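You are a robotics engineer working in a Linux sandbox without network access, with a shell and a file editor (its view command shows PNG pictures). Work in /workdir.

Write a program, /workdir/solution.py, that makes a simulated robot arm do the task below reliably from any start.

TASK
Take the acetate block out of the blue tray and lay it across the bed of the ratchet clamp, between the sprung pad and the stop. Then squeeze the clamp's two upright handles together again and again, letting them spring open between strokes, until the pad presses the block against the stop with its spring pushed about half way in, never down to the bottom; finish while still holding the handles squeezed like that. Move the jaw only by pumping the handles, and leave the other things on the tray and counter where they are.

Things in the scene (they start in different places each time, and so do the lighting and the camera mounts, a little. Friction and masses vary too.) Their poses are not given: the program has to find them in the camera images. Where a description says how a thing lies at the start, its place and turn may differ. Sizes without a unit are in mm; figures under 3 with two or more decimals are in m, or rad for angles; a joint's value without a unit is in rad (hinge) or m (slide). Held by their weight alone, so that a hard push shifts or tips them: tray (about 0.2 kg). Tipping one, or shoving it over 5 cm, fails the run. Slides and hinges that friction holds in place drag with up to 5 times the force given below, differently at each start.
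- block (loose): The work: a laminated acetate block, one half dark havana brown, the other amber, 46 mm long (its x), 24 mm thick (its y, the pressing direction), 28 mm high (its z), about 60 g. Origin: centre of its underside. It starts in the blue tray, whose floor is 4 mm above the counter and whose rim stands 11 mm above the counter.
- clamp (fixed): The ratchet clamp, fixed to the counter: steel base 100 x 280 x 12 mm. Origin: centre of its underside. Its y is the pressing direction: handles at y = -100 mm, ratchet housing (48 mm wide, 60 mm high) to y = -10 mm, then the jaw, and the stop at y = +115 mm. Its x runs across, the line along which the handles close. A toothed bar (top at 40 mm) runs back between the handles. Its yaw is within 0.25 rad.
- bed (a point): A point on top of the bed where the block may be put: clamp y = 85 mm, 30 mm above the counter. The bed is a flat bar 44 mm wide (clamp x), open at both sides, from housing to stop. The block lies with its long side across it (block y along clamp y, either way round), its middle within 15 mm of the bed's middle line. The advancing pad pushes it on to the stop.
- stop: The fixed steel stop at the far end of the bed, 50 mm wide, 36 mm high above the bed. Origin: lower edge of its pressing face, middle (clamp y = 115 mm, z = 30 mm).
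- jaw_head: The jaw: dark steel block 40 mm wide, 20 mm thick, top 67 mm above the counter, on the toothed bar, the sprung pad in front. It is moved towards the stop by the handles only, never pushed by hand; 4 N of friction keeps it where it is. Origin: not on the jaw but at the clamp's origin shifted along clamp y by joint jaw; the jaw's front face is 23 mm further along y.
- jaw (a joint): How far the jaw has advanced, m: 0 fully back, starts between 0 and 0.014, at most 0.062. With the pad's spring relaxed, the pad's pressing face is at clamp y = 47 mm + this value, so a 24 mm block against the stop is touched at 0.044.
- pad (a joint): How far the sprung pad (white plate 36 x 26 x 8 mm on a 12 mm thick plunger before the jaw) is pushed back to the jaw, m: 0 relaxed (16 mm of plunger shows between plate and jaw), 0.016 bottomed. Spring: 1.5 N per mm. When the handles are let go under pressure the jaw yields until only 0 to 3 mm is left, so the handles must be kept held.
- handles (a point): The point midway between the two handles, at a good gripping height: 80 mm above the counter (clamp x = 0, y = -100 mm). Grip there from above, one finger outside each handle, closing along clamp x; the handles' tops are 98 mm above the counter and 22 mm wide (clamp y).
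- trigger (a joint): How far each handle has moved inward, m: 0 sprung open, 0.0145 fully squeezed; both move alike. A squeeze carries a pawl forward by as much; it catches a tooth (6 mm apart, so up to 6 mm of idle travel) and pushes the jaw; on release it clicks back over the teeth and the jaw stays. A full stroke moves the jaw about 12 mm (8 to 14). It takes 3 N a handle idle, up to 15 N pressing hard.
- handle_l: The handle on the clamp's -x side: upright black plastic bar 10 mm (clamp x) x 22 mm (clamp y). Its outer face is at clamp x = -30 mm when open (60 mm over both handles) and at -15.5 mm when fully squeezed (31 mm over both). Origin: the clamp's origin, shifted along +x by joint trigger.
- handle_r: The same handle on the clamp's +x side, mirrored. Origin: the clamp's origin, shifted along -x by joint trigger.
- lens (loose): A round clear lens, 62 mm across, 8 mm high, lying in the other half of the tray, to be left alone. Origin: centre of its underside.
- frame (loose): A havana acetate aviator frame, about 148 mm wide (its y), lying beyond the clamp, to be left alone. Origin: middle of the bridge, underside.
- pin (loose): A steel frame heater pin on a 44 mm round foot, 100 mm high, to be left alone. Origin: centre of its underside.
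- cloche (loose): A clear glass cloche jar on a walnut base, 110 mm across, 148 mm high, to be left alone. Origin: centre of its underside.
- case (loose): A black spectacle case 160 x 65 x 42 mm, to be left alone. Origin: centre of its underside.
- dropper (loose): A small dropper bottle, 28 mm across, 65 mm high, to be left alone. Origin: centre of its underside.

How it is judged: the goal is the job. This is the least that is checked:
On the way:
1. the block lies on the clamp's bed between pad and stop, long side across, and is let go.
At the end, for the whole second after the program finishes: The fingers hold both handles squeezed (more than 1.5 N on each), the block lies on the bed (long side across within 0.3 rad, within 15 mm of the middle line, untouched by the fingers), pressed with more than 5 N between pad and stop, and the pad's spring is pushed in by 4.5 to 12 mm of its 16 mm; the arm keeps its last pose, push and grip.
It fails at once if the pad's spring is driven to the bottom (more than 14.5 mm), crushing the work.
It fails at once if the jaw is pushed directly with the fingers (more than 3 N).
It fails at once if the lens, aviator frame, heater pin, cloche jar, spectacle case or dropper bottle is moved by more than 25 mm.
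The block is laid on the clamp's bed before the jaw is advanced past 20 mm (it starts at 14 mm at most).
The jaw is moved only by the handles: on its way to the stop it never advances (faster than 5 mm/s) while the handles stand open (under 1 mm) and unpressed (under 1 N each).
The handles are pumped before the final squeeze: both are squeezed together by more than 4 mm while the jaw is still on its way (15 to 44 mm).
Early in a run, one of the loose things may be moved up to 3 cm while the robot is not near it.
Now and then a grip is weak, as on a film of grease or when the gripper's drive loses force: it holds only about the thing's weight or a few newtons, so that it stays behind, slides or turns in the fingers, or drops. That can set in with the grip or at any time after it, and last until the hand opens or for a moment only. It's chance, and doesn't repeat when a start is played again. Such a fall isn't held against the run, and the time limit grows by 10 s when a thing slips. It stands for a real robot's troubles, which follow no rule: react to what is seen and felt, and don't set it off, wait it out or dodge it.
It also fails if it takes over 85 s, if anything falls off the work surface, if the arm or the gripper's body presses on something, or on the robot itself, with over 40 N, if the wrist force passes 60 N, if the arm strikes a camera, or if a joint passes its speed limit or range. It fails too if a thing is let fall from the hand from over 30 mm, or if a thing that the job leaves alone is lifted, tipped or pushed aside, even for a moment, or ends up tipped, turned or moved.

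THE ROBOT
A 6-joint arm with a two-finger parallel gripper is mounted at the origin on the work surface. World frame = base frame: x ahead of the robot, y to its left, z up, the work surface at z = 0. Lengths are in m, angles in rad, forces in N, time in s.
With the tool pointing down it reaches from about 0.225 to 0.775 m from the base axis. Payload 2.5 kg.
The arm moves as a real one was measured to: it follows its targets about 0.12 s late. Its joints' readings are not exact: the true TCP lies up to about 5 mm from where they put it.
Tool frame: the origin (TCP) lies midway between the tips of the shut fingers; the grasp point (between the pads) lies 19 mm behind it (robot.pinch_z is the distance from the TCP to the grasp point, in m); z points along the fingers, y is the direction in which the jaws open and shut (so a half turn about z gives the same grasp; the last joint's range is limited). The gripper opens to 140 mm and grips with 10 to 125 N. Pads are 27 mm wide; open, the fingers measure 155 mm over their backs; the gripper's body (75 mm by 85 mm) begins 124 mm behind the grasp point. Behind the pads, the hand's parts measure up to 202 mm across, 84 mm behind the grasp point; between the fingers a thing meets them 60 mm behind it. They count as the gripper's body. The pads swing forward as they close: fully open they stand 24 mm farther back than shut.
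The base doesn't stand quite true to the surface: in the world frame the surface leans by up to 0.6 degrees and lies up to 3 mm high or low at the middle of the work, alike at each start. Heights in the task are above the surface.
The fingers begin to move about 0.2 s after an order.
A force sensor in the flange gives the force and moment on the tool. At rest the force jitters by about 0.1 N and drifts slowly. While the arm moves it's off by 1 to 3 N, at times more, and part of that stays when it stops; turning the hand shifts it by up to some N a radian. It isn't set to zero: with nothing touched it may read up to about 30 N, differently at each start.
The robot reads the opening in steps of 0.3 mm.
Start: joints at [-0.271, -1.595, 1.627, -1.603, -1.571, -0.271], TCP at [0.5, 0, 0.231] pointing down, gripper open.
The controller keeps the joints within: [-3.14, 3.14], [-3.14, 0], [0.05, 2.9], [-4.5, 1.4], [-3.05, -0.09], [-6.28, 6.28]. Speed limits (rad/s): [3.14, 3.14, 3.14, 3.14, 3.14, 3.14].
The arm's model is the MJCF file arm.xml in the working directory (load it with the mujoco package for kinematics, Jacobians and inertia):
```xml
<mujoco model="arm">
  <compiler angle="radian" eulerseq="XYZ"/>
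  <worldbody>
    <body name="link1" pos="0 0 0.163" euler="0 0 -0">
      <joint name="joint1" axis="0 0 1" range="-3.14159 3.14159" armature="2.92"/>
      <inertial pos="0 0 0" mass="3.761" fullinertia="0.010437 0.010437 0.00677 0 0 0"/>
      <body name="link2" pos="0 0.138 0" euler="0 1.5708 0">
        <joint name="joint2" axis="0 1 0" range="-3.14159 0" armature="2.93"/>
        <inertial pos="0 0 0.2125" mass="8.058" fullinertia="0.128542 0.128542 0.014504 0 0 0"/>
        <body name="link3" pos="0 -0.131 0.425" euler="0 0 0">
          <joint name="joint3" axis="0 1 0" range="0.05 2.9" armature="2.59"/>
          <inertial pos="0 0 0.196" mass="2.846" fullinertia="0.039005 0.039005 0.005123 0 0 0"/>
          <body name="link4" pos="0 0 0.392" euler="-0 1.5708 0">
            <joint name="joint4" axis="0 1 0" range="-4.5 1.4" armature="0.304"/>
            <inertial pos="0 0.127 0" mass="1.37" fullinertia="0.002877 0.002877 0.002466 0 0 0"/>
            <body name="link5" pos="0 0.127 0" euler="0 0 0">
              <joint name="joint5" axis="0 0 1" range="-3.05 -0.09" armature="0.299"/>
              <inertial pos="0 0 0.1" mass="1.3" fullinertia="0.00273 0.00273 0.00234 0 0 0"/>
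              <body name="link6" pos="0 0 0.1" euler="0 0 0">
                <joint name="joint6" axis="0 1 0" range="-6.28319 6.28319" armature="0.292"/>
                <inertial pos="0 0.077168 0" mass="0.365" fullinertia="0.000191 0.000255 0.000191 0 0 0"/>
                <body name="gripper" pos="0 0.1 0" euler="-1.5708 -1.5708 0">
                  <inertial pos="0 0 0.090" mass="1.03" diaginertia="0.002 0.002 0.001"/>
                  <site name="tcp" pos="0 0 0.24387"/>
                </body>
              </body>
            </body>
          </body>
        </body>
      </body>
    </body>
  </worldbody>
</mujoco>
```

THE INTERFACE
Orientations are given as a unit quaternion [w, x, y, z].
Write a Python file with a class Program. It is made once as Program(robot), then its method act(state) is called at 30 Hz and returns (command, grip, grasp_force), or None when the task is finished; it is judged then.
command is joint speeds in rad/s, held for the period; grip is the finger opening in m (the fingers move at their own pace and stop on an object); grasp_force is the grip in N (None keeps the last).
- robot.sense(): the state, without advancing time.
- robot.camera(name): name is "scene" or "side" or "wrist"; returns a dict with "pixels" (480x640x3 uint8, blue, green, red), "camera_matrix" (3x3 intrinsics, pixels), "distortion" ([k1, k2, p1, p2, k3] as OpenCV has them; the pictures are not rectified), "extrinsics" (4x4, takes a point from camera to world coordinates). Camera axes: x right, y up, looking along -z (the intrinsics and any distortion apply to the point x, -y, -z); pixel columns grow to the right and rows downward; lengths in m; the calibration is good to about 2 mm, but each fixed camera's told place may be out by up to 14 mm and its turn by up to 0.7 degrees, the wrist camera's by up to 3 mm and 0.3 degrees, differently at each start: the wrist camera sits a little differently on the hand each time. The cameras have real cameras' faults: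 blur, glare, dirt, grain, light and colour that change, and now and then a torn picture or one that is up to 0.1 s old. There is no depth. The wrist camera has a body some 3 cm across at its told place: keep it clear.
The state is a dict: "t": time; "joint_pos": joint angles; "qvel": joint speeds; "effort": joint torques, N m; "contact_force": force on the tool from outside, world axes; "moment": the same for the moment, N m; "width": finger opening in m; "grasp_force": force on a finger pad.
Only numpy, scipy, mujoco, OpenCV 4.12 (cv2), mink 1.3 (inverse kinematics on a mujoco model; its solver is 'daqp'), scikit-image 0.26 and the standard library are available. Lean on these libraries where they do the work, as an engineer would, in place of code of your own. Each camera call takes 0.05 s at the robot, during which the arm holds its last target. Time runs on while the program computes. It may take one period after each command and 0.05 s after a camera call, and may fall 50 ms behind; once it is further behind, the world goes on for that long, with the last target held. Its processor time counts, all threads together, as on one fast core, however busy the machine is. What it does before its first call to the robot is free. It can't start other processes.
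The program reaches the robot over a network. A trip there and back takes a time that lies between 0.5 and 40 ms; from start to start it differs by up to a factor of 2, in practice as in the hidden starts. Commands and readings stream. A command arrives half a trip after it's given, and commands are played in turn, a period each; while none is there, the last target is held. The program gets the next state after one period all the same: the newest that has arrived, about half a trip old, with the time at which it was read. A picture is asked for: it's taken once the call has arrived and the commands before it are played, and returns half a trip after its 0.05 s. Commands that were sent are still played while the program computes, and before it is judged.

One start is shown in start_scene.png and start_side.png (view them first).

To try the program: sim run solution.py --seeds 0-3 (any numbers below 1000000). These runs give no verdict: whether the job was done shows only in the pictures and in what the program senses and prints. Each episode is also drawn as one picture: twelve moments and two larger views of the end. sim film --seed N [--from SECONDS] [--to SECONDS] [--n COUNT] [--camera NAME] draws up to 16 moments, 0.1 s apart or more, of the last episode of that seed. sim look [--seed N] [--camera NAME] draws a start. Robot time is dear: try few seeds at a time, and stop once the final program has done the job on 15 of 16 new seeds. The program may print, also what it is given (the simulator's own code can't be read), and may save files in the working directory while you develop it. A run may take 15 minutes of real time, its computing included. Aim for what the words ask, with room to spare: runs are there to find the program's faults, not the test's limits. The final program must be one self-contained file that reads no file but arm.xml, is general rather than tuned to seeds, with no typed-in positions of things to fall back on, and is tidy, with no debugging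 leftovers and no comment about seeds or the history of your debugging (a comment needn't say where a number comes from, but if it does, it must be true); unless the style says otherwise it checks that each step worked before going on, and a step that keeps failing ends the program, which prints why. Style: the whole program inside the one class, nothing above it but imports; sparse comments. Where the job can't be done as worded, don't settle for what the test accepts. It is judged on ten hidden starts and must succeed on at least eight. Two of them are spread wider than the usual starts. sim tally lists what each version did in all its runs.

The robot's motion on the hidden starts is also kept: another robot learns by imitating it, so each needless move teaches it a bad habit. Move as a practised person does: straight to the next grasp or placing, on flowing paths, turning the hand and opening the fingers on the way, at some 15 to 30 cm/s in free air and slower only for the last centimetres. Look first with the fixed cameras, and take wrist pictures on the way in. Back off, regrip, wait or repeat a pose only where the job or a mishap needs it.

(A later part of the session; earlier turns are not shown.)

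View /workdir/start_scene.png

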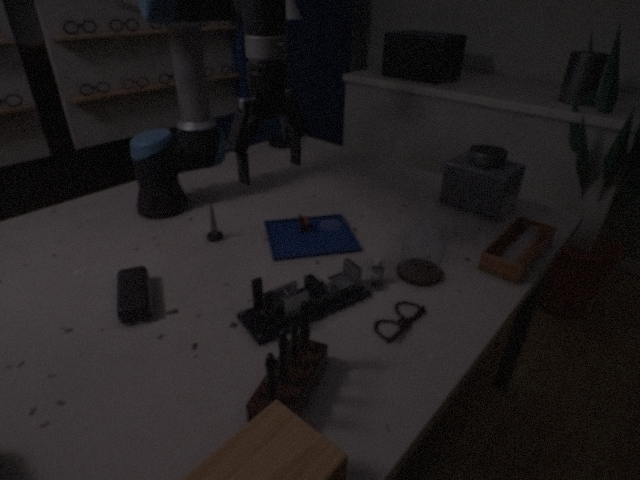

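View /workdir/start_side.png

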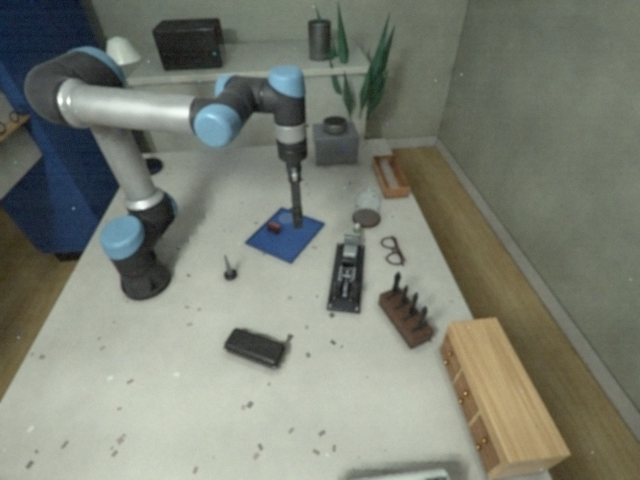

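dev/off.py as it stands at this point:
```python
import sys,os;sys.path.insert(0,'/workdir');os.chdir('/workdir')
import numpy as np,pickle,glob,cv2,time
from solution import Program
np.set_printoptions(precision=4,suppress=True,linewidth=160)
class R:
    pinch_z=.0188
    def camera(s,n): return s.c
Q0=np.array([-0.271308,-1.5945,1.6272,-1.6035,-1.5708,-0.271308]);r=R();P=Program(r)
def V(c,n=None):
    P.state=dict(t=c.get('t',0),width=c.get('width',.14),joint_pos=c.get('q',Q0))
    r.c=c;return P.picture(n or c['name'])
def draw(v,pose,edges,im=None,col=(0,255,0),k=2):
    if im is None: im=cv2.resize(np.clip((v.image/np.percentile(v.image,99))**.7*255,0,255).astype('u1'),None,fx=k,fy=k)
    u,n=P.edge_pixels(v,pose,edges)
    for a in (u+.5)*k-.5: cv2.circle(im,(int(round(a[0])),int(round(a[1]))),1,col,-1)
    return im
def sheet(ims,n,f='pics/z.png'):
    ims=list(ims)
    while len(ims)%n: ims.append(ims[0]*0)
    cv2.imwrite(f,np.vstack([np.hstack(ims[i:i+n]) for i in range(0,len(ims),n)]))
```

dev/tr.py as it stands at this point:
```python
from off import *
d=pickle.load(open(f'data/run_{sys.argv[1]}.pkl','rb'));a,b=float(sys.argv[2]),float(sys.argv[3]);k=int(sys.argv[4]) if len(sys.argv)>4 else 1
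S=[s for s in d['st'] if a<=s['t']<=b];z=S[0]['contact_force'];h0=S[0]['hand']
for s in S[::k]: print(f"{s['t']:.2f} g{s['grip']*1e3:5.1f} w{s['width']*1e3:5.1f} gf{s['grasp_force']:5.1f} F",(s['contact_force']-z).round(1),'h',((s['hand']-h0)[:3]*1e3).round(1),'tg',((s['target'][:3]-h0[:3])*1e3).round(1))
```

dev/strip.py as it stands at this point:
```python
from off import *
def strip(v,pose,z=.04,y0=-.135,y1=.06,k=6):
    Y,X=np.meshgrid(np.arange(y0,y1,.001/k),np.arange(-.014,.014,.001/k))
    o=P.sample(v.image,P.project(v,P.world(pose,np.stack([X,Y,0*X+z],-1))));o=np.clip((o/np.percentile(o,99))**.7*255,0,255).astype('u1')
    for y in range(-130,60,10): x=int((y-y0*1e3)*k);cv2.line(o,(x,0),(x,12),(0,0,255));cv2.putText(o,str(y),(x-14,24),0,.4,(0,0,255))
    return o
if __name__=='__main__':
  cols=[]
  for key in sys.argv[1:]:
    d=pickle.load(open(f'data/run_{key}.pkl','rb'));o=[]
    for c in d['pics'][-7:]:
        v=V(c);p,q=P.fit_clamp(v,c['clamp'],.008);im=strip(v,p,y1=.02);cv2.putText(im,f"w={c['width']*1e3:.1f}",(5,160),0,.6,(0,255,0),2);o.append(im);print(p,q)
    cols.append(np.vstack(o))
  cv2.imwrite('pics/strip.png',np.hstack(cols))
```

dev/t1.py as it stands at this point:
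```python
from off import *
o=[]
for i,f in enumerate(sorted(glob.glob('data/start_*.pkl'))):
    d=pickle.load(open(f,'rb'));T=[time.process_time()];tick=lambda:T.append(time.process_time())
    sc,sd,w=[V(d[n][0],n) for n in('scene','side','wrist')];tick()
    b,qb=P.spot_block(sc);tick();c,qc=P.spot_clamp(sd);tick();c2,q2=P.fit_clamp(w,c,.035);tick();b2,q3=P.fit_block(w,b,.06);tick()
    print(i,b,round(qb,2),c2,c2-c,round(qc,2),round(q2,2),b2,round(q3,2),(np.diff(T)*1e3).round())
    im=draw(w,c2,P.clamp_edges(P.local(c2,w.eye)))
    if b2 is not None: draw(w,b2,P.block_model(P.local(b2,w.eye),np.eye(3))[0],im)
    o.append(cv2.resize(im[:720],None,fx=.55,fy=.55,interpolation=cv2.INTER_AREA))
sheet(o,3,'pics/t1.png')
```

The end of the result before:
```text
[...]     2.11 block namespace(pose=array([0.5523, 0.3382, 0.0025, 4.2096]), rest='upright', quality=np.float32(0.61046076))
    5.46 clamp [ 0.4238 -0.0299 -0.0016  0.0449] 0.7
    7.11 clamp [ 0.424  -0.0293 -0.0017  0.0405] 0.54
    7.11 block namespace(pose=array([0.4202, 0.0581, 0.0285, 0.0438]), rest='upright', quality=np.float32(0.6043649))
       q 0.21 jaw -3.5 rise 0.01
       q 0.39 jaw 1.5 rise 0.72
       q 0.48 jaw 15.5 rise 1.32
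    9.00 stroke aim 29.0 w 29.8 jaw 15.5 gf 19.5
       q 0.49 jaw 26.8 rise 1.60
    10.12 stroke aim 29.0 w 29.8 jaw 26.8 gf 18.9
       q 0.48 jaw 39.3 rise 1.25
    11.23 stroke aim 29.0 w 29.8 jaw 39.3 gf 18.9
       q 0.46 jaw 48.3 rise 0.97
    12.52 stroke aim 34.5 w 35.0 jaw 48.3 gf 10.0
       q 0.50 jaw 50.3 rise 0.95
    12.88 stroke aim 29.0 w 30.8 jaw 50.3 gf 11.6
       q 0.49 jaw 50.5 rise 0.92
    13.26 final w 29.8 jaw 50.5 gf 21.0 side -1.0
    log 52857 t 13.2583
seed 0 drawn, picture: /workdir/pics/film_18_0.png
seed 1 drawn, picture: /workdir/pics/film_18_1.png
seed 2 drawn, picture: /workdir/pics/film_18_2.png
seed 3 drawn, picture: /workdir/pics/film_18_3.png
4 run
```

```bash
cd /workdir; cat > dev/t3.py <<'E'
from off import *
from strip import strip
cols=[]
for key,idx in (('4510',(12,13,15,16,17,18,26,27,-1)),('59708',(12,13,14,15,16,17,18,19,20))):
    d=pickle.load(open(f'data/run_{key}.pkl','rb'));pics=d['pics'];V(pics[2]);o=[]
    for i in idx:
        c=pics[i];v=V(c);p,q=P.fit_clamp(v,c['clamp'],.008);im=strip(v,p,y0=-.11,y1=.045);cv2.putText(im,f"t={c['t']:.2f} w={c['width']*1e3:.1f}",(5,160),0,.6,(0,255,0),2);o.append(im)
    cols.append(np.vstack(o))
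cv2.imwrite('pics/strip.png',np.hstack(cols))
# tail vs jaw head, in the start pictures
for i,f in enumerate(sorted(glob.glob('data/start_*.pkl'))):
    d=pickle.load(open(f,'rb'));P.lenses.clear();c0=P.spot_clamp(V(d['side'][0],'side'))[0];v=V(d['wrist'][0],'wrist');P.clamp,q=P.fit_clamp(v,c0,.04)
    def prof(z,x0,x1):
        y=np.arange(-.005,.14,.0001);X,Y=np.meshgrid(np.linspace(x0,x1,9),y);return y,np.gradient(P.sample(v.grey,P.project(v,P.world(P.clamp,np.stack([X,Y,0*X+z],-1)))).mean(1))
    j,r_=P.jaw_in(v,-.002,.017);out=[]
    for z in(.056,.058,.060):
        y,g=prof(z,.009,.015);m=abs(y-.039-j)<.003;out.append(y[m][g[m].argmax()]-.039-j)
    print(i,f'tail jaw {j*1e3:.2f} rise {r_:.2f}  pad back edge minus expected',np.array(out)*1e3,'eye',P.local(P.clamp,v.eye)[:2].round(2))
E
python dev/t3.py; python dev/tr.py 52857 10.6 13.3 1 | cut -c1-48; python dev/tr.py 4510 16.1 16.6 1 | cut -c1-48
```

View /workdir/pics/strip.png

View /workdir/pics/film_18_3.png

```text
0 tail jaw 4.00 rise 0.03  pad back edge minus expected [ 2.9  2.9 -2.2] eye [0.07 0.22]
1 tail jaw 2.25 rise 0.83  pad back edge minus expected [1.45 1.35 1.35] eye [-0.11  0.03]
2 tail jaw 1.00 rise 0.58  pad back edge minus expected [-0.5  0.3  0.3] eye [0.16 0.02]
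3 tail jaw 7.75 rise 0.65  pad back edge minus expected [-0.75 -0.65 -0.15] eye [-0.06  0.1 ]
4 tail jaw 10.25 rise 0.80  pad back edge minus expected [-1.85 -1.15 -0.55] eye [0.1  0.17]
5 tail jaw -3.50 rise -0.00  pad back edge minus expected [-0.5 -0.4  0.5] eye [-0.11  0.18]
6 tail jaw 13.50 rise 0.66  pad back edge minus expected [0.2 0.4 0.2] eye [0.08 0.04]
7 tail jaw 1.75 rise 0.86  pad back edge minus expected [0.75 0.55 0.55] eye [-0.01  0.03]
8 tail jaw 10.50 rise 0.29  pad back edge minus expected [-1.2 -0.2 -0.1] eye [0.16 0.15]
9 tail jaw 7.75 rise 0.85  pad back edge minus expected [-0.65 -0.55 -0.35] eye [0.01 0.09]
10 tail jaw -2.75 rise 0.03  pad back edge minus expected [-0.85 -0.15 -0.15] eye [0.08 0.18]
11 tail jaw 3.25 rise 0.58  pad back edge minus expected [-1.55 -1.05 -0.35] eye [0.07 0.15]
10.60 g 57.0 w 64.2 gf  0.0 F [0. 0. 0.] h [0. 0
10.63 g 54.7 w 64.2 gf  0.0 F [-0.3  0.1  0. ] h
10.67 g 52.3 w 64.2 gf  0.0 F [ 0.1 -0.5 -0. ] h
10.70 g 50.0 w 64.2 gf  0.0 F [ 0.1 -0.3  0.1] h
10.73 g 47.7 w 64.2 gf  0.0 F [ 0.1 -0.3 -0.2] h
10.77 g 45.3 w 61.9 gf  0.0 F [ 0.1 -0.3  0. ] h
10.80 g 43.0 w 59.6 gf  2.1 F [ 3.7  0.8 -0.2] h
10.83 g 40.7 w 57.3 gf  2.2 F [1.1 1.1 4.8] h [ 
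10.87 g 38.3 w 55.1 gf  3.5 F [0.8 0.5 6.1] h [ 
10.90 g 36.0 w 52.8 gf  5.3 F [-1.5  1.3  9.5] h
10.93 g 33.7 w 50.5 gf  5.2 F [-1.2  1.2  9.8] h
10.97 g 31.3 w 48.3 gf  5.2 F [-1.5  1.2  9.4] h
11.00 g 29.0 w 46.0 gf  5.5 F [-1.2  0.9  9.9] h
11.03 g 29.0 w 43.4 gf  5.5 F [-1.6  0.7  9.9] h
11.07 g 29.0 w 41.1 gf  5.6 F [-1.6  0.5 10. ] h
11.10 g 29.0 w 38.9 gf  5.7 F [-1.4  0.3 10.3] h
11.13 g 29.0 w 36.6 gf  5.8 F [-1.4  0.4 10.4] h
11.17 g 29.0 w 34.3 gf  5.9 F [-1.7  0.2 10.5] h
11.20 g 29.0 w 31.8 gf  6.0 F [-1.8  0.4 10.8] h
11.23 g 64.0 w 29.8 gf 18.9 F [-4.5  0.7 17.8] h
11.32 g 64.0 w 29.8 gf 20.5 F [-4.1  0.5 15.7] h
11.35 g 64.0 w 29.8 gf 20.5 F [-3.7  0.8 15.7] h
11.38 g 64.0 w 29.8 gf 20.5 F [-3.9  0.8 15.8] h
11.42 g 64.0 w 29.8 gf 20.5 F [-3.6  0.4 15.8] h
11.45 g 64.0 w 29.8 gf 20.5 F [-3.7  1.1 15.8] h
11.48 g 64.0 w 29.8 gf 20.5 F [-4.   0.5 15.8] h
11.52 g 64.0 w 35.6 gf  0.7 F [ 1.7 -1.2 -0.9] h
11.55 g 64.0 w 43.7 gf  0.0 F [ 0.5 -0.9 -0.3] h
11.58 g 64.0 w 52.2 gf  0.0 F [ 0.  -0.4 -0.1] h
11.62 g 64.0 w 60.6 gf  0.0 F [ 0.3 -0.8  0.2] h
11.65 g 62.5 w 63.5 gf  0.0 F [ 0.3 -0.5 -0.1] h
11.68 g 61.0 w 63.8 gf  0.0 F [ 0.3 -0.5 -0.4] h
11.72 g 59.5 w 64.2 gf  0.0 F [ 0.3 -0.3 -0.2] h
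11.75 g 58.0 w 64.2 gf  0.0 F [ 0.2 -0.8 -0.3] h
11.78 g 56.5 w 64.2 gf  0.0 F [ 0.  -0.8 -0.2] h
11.82 g 55.0 w 64.2 gf  0.0 F [ 0.3 -0.7 -0.4] h
11.85 g 53.5 w 64.2 gf  0.0 F [ 0.3 -0.7 -0.3] h
11.88 g 52.0 w 62.5 gf  0.0 F [ 0.3 -0.4  0. ] h
11.92 g 50.5 w 61.2 gf  0.0 F [ 0.6 -0.5 -0.2] h
11.95 g 49.0 w 59.6 gf  2.4 F [ 4.7  0.2 -1. ] h
11.98 g 47.5 w 58.3 gf  2.0 F [2.2 0.8 3.3] h [ 
12.02 g 46.0 w 56.7 gf  2.1 F [1.4 0.6 4.3] h [ 
12.05 g 44.5 w 55.4 gf  2.8 F [0.9 0.1 5.2] h [ 
12.08 g 43.0 w 53.8 gf  5.8 F [-1.1  1.3  9.3] h
12.12 g 41.5 w 52.5 gf  5.5 F [-1.   1.1  9.8] h
12.15 g 40.0 w 50.9 gf  5.5 F [-1.3  0.9  9.7] h
12.18 g 38.5 w 49.2 gf  5.6 F [-1.5  0.8 10.1] h
12.22 g 37.0 w 48.0 gf  5.7 F [-1.7  0.6  9.9] h
12.25 g 35.5 w 46.3 gf  5.7 F [-1.3  0.3 10.1] h
12.28 g 34.5 w 45.0 gf  6.4 F [-1.7  0.3 11.3] h
12.32 g 34.5 w 43.4 gf  6.9 F [-2.1  0.5 12.2] h
12.35 g 34.5 w 42.1 gf  7.5 F [-2.4  0.7 13.5] h
12.38 g 34.5 w 40.5 gf  8.1 F [-2.9  0.6 14.7] h
12.42 g 34.5 w 38.9 gf  8.7 F [-3.   0.7 15.5] h
12.45 g 34.5 w 37.6 gf  9.4 F [-3.3  0.5 16.4] h
12.48 g 34.5 w 36.0 gf  9.6 F [-3.5  0.8 16.7] h
12.52 g 33.0 w 35.0 gf 10.0 F [-3.7  1.  17.9] h
12.61 g 31.5 w 35.0 gf 10.1 F [-2.4  1.3 16.1] h
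12.64 g 30.0 w 35.0 gf 10.0 F [-1.8  0.7 16. ] h
12.68 g 29.0 w 35.0 gf 10.0 F [-1.5  0.9 15.7] h
12.71 g 29.0 w 35.0 gf 10.0 F [-1.4  0.8 15.3] h
12.74 g 29.0 w 35.0 gf 10.0 F [-1.3  0.9 15.4] h
12.78 g 29.0 w 35.0 gf 10.0 F [-0.7  0.7 15.2] h
12.81 g 29.0 w 33.7 gf 10.5 F [-1.3  1.1 16.9] h
12.84 g 29.0 w 32.1 gf 11.0 F [-2.3  1.9 18.9] h
12.88 g 29.0 w 30.8 gf 11.6 F [-2.8  2.1 20.1] h
12.96 g 29.0 w 29.8 gf 21.0 F [-3.   2.1 20.6] h
12.99 g 29.0 w 29.8 gf 21.0 F [-2.8  2.1 20.1] h
13.03 g 29.0 w 29.8 gf 21.0 F [-2.1  2.  20. ] h
13.06 g 29.0 w 29.8 gf 21.0 F [-2.1  1.9 19.4] h
13.09 g 29.0 w 29.8 gf 21.0 F [-1.6  1.9 19.4] h
13.12 g 29.0 w 29.8 gf 21.0 F [-1.5  1.7 19.1] h
13.16 g 29.0 w 29.8 gf 21.0 F [-1.1  1.9 18.7] h
13.19 g 29.0 w 29.8 gf 21.0 F [-0.9  1.6 18.7] h
13.22 g 29.0 w 29.8 gf 21.0 F [-0.7  1.9 18.8] h
13.26 g 29.0 w 29.8 gf 21.0 F [-0.8  1.7 18.3] h
16.11 g 58.0 w 64.2 gf  0.0 F [0. 0. 0.] h [0. 0
16.14 g 57.0 w 64.2 gf  0.0 F [ 0.4  0.3 -0. ] h
16.18 g 57.0 w 64.2 gf  0.0 F [ 0.1  0.3 -0.1] h
16.21 g 57.0 w 64.2 gf  0.0 F [ 0.4  0.1 -0.2] h
16.24 g 57.0 w 62.5 gf  0.0 F [ 0.3  0.1 -0.2] h
16.27 g 57.0 w 61.2 gf  1.8 F [ 3.6 -0.9 -1. ] h
16.31 g 57.0 w 59.6 gf  2.1 F [ 4.8 -0.6  0.1] h
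16.34 g 57.0 w 58.3 gf  2.2 F [ 4.8 -0.8  1.3] h
16.38 g 55.5 w 57.3 gf  2.2 F [ 5.2 -0.5  1.5] h
16.46 g 54.3 w 57.0 gf  2.3 F [4.2 0.3 1.9] h [ 
16.49 g 54.3 w 57.0 gf  2.3 F [4.2 0.2 2.1] h [ 
16.52 g 54.3 w 57.0 gf  2.3 F [3.9 0.3 2.6] h [ 
16.56 g 54.3 w 57.0 gf  2.3 F [3.4 0.6 3. ] h [ 
16.59 g 54.3 w 57.0 gf  2.3 F [3.2 0.6 3.1] h [
```

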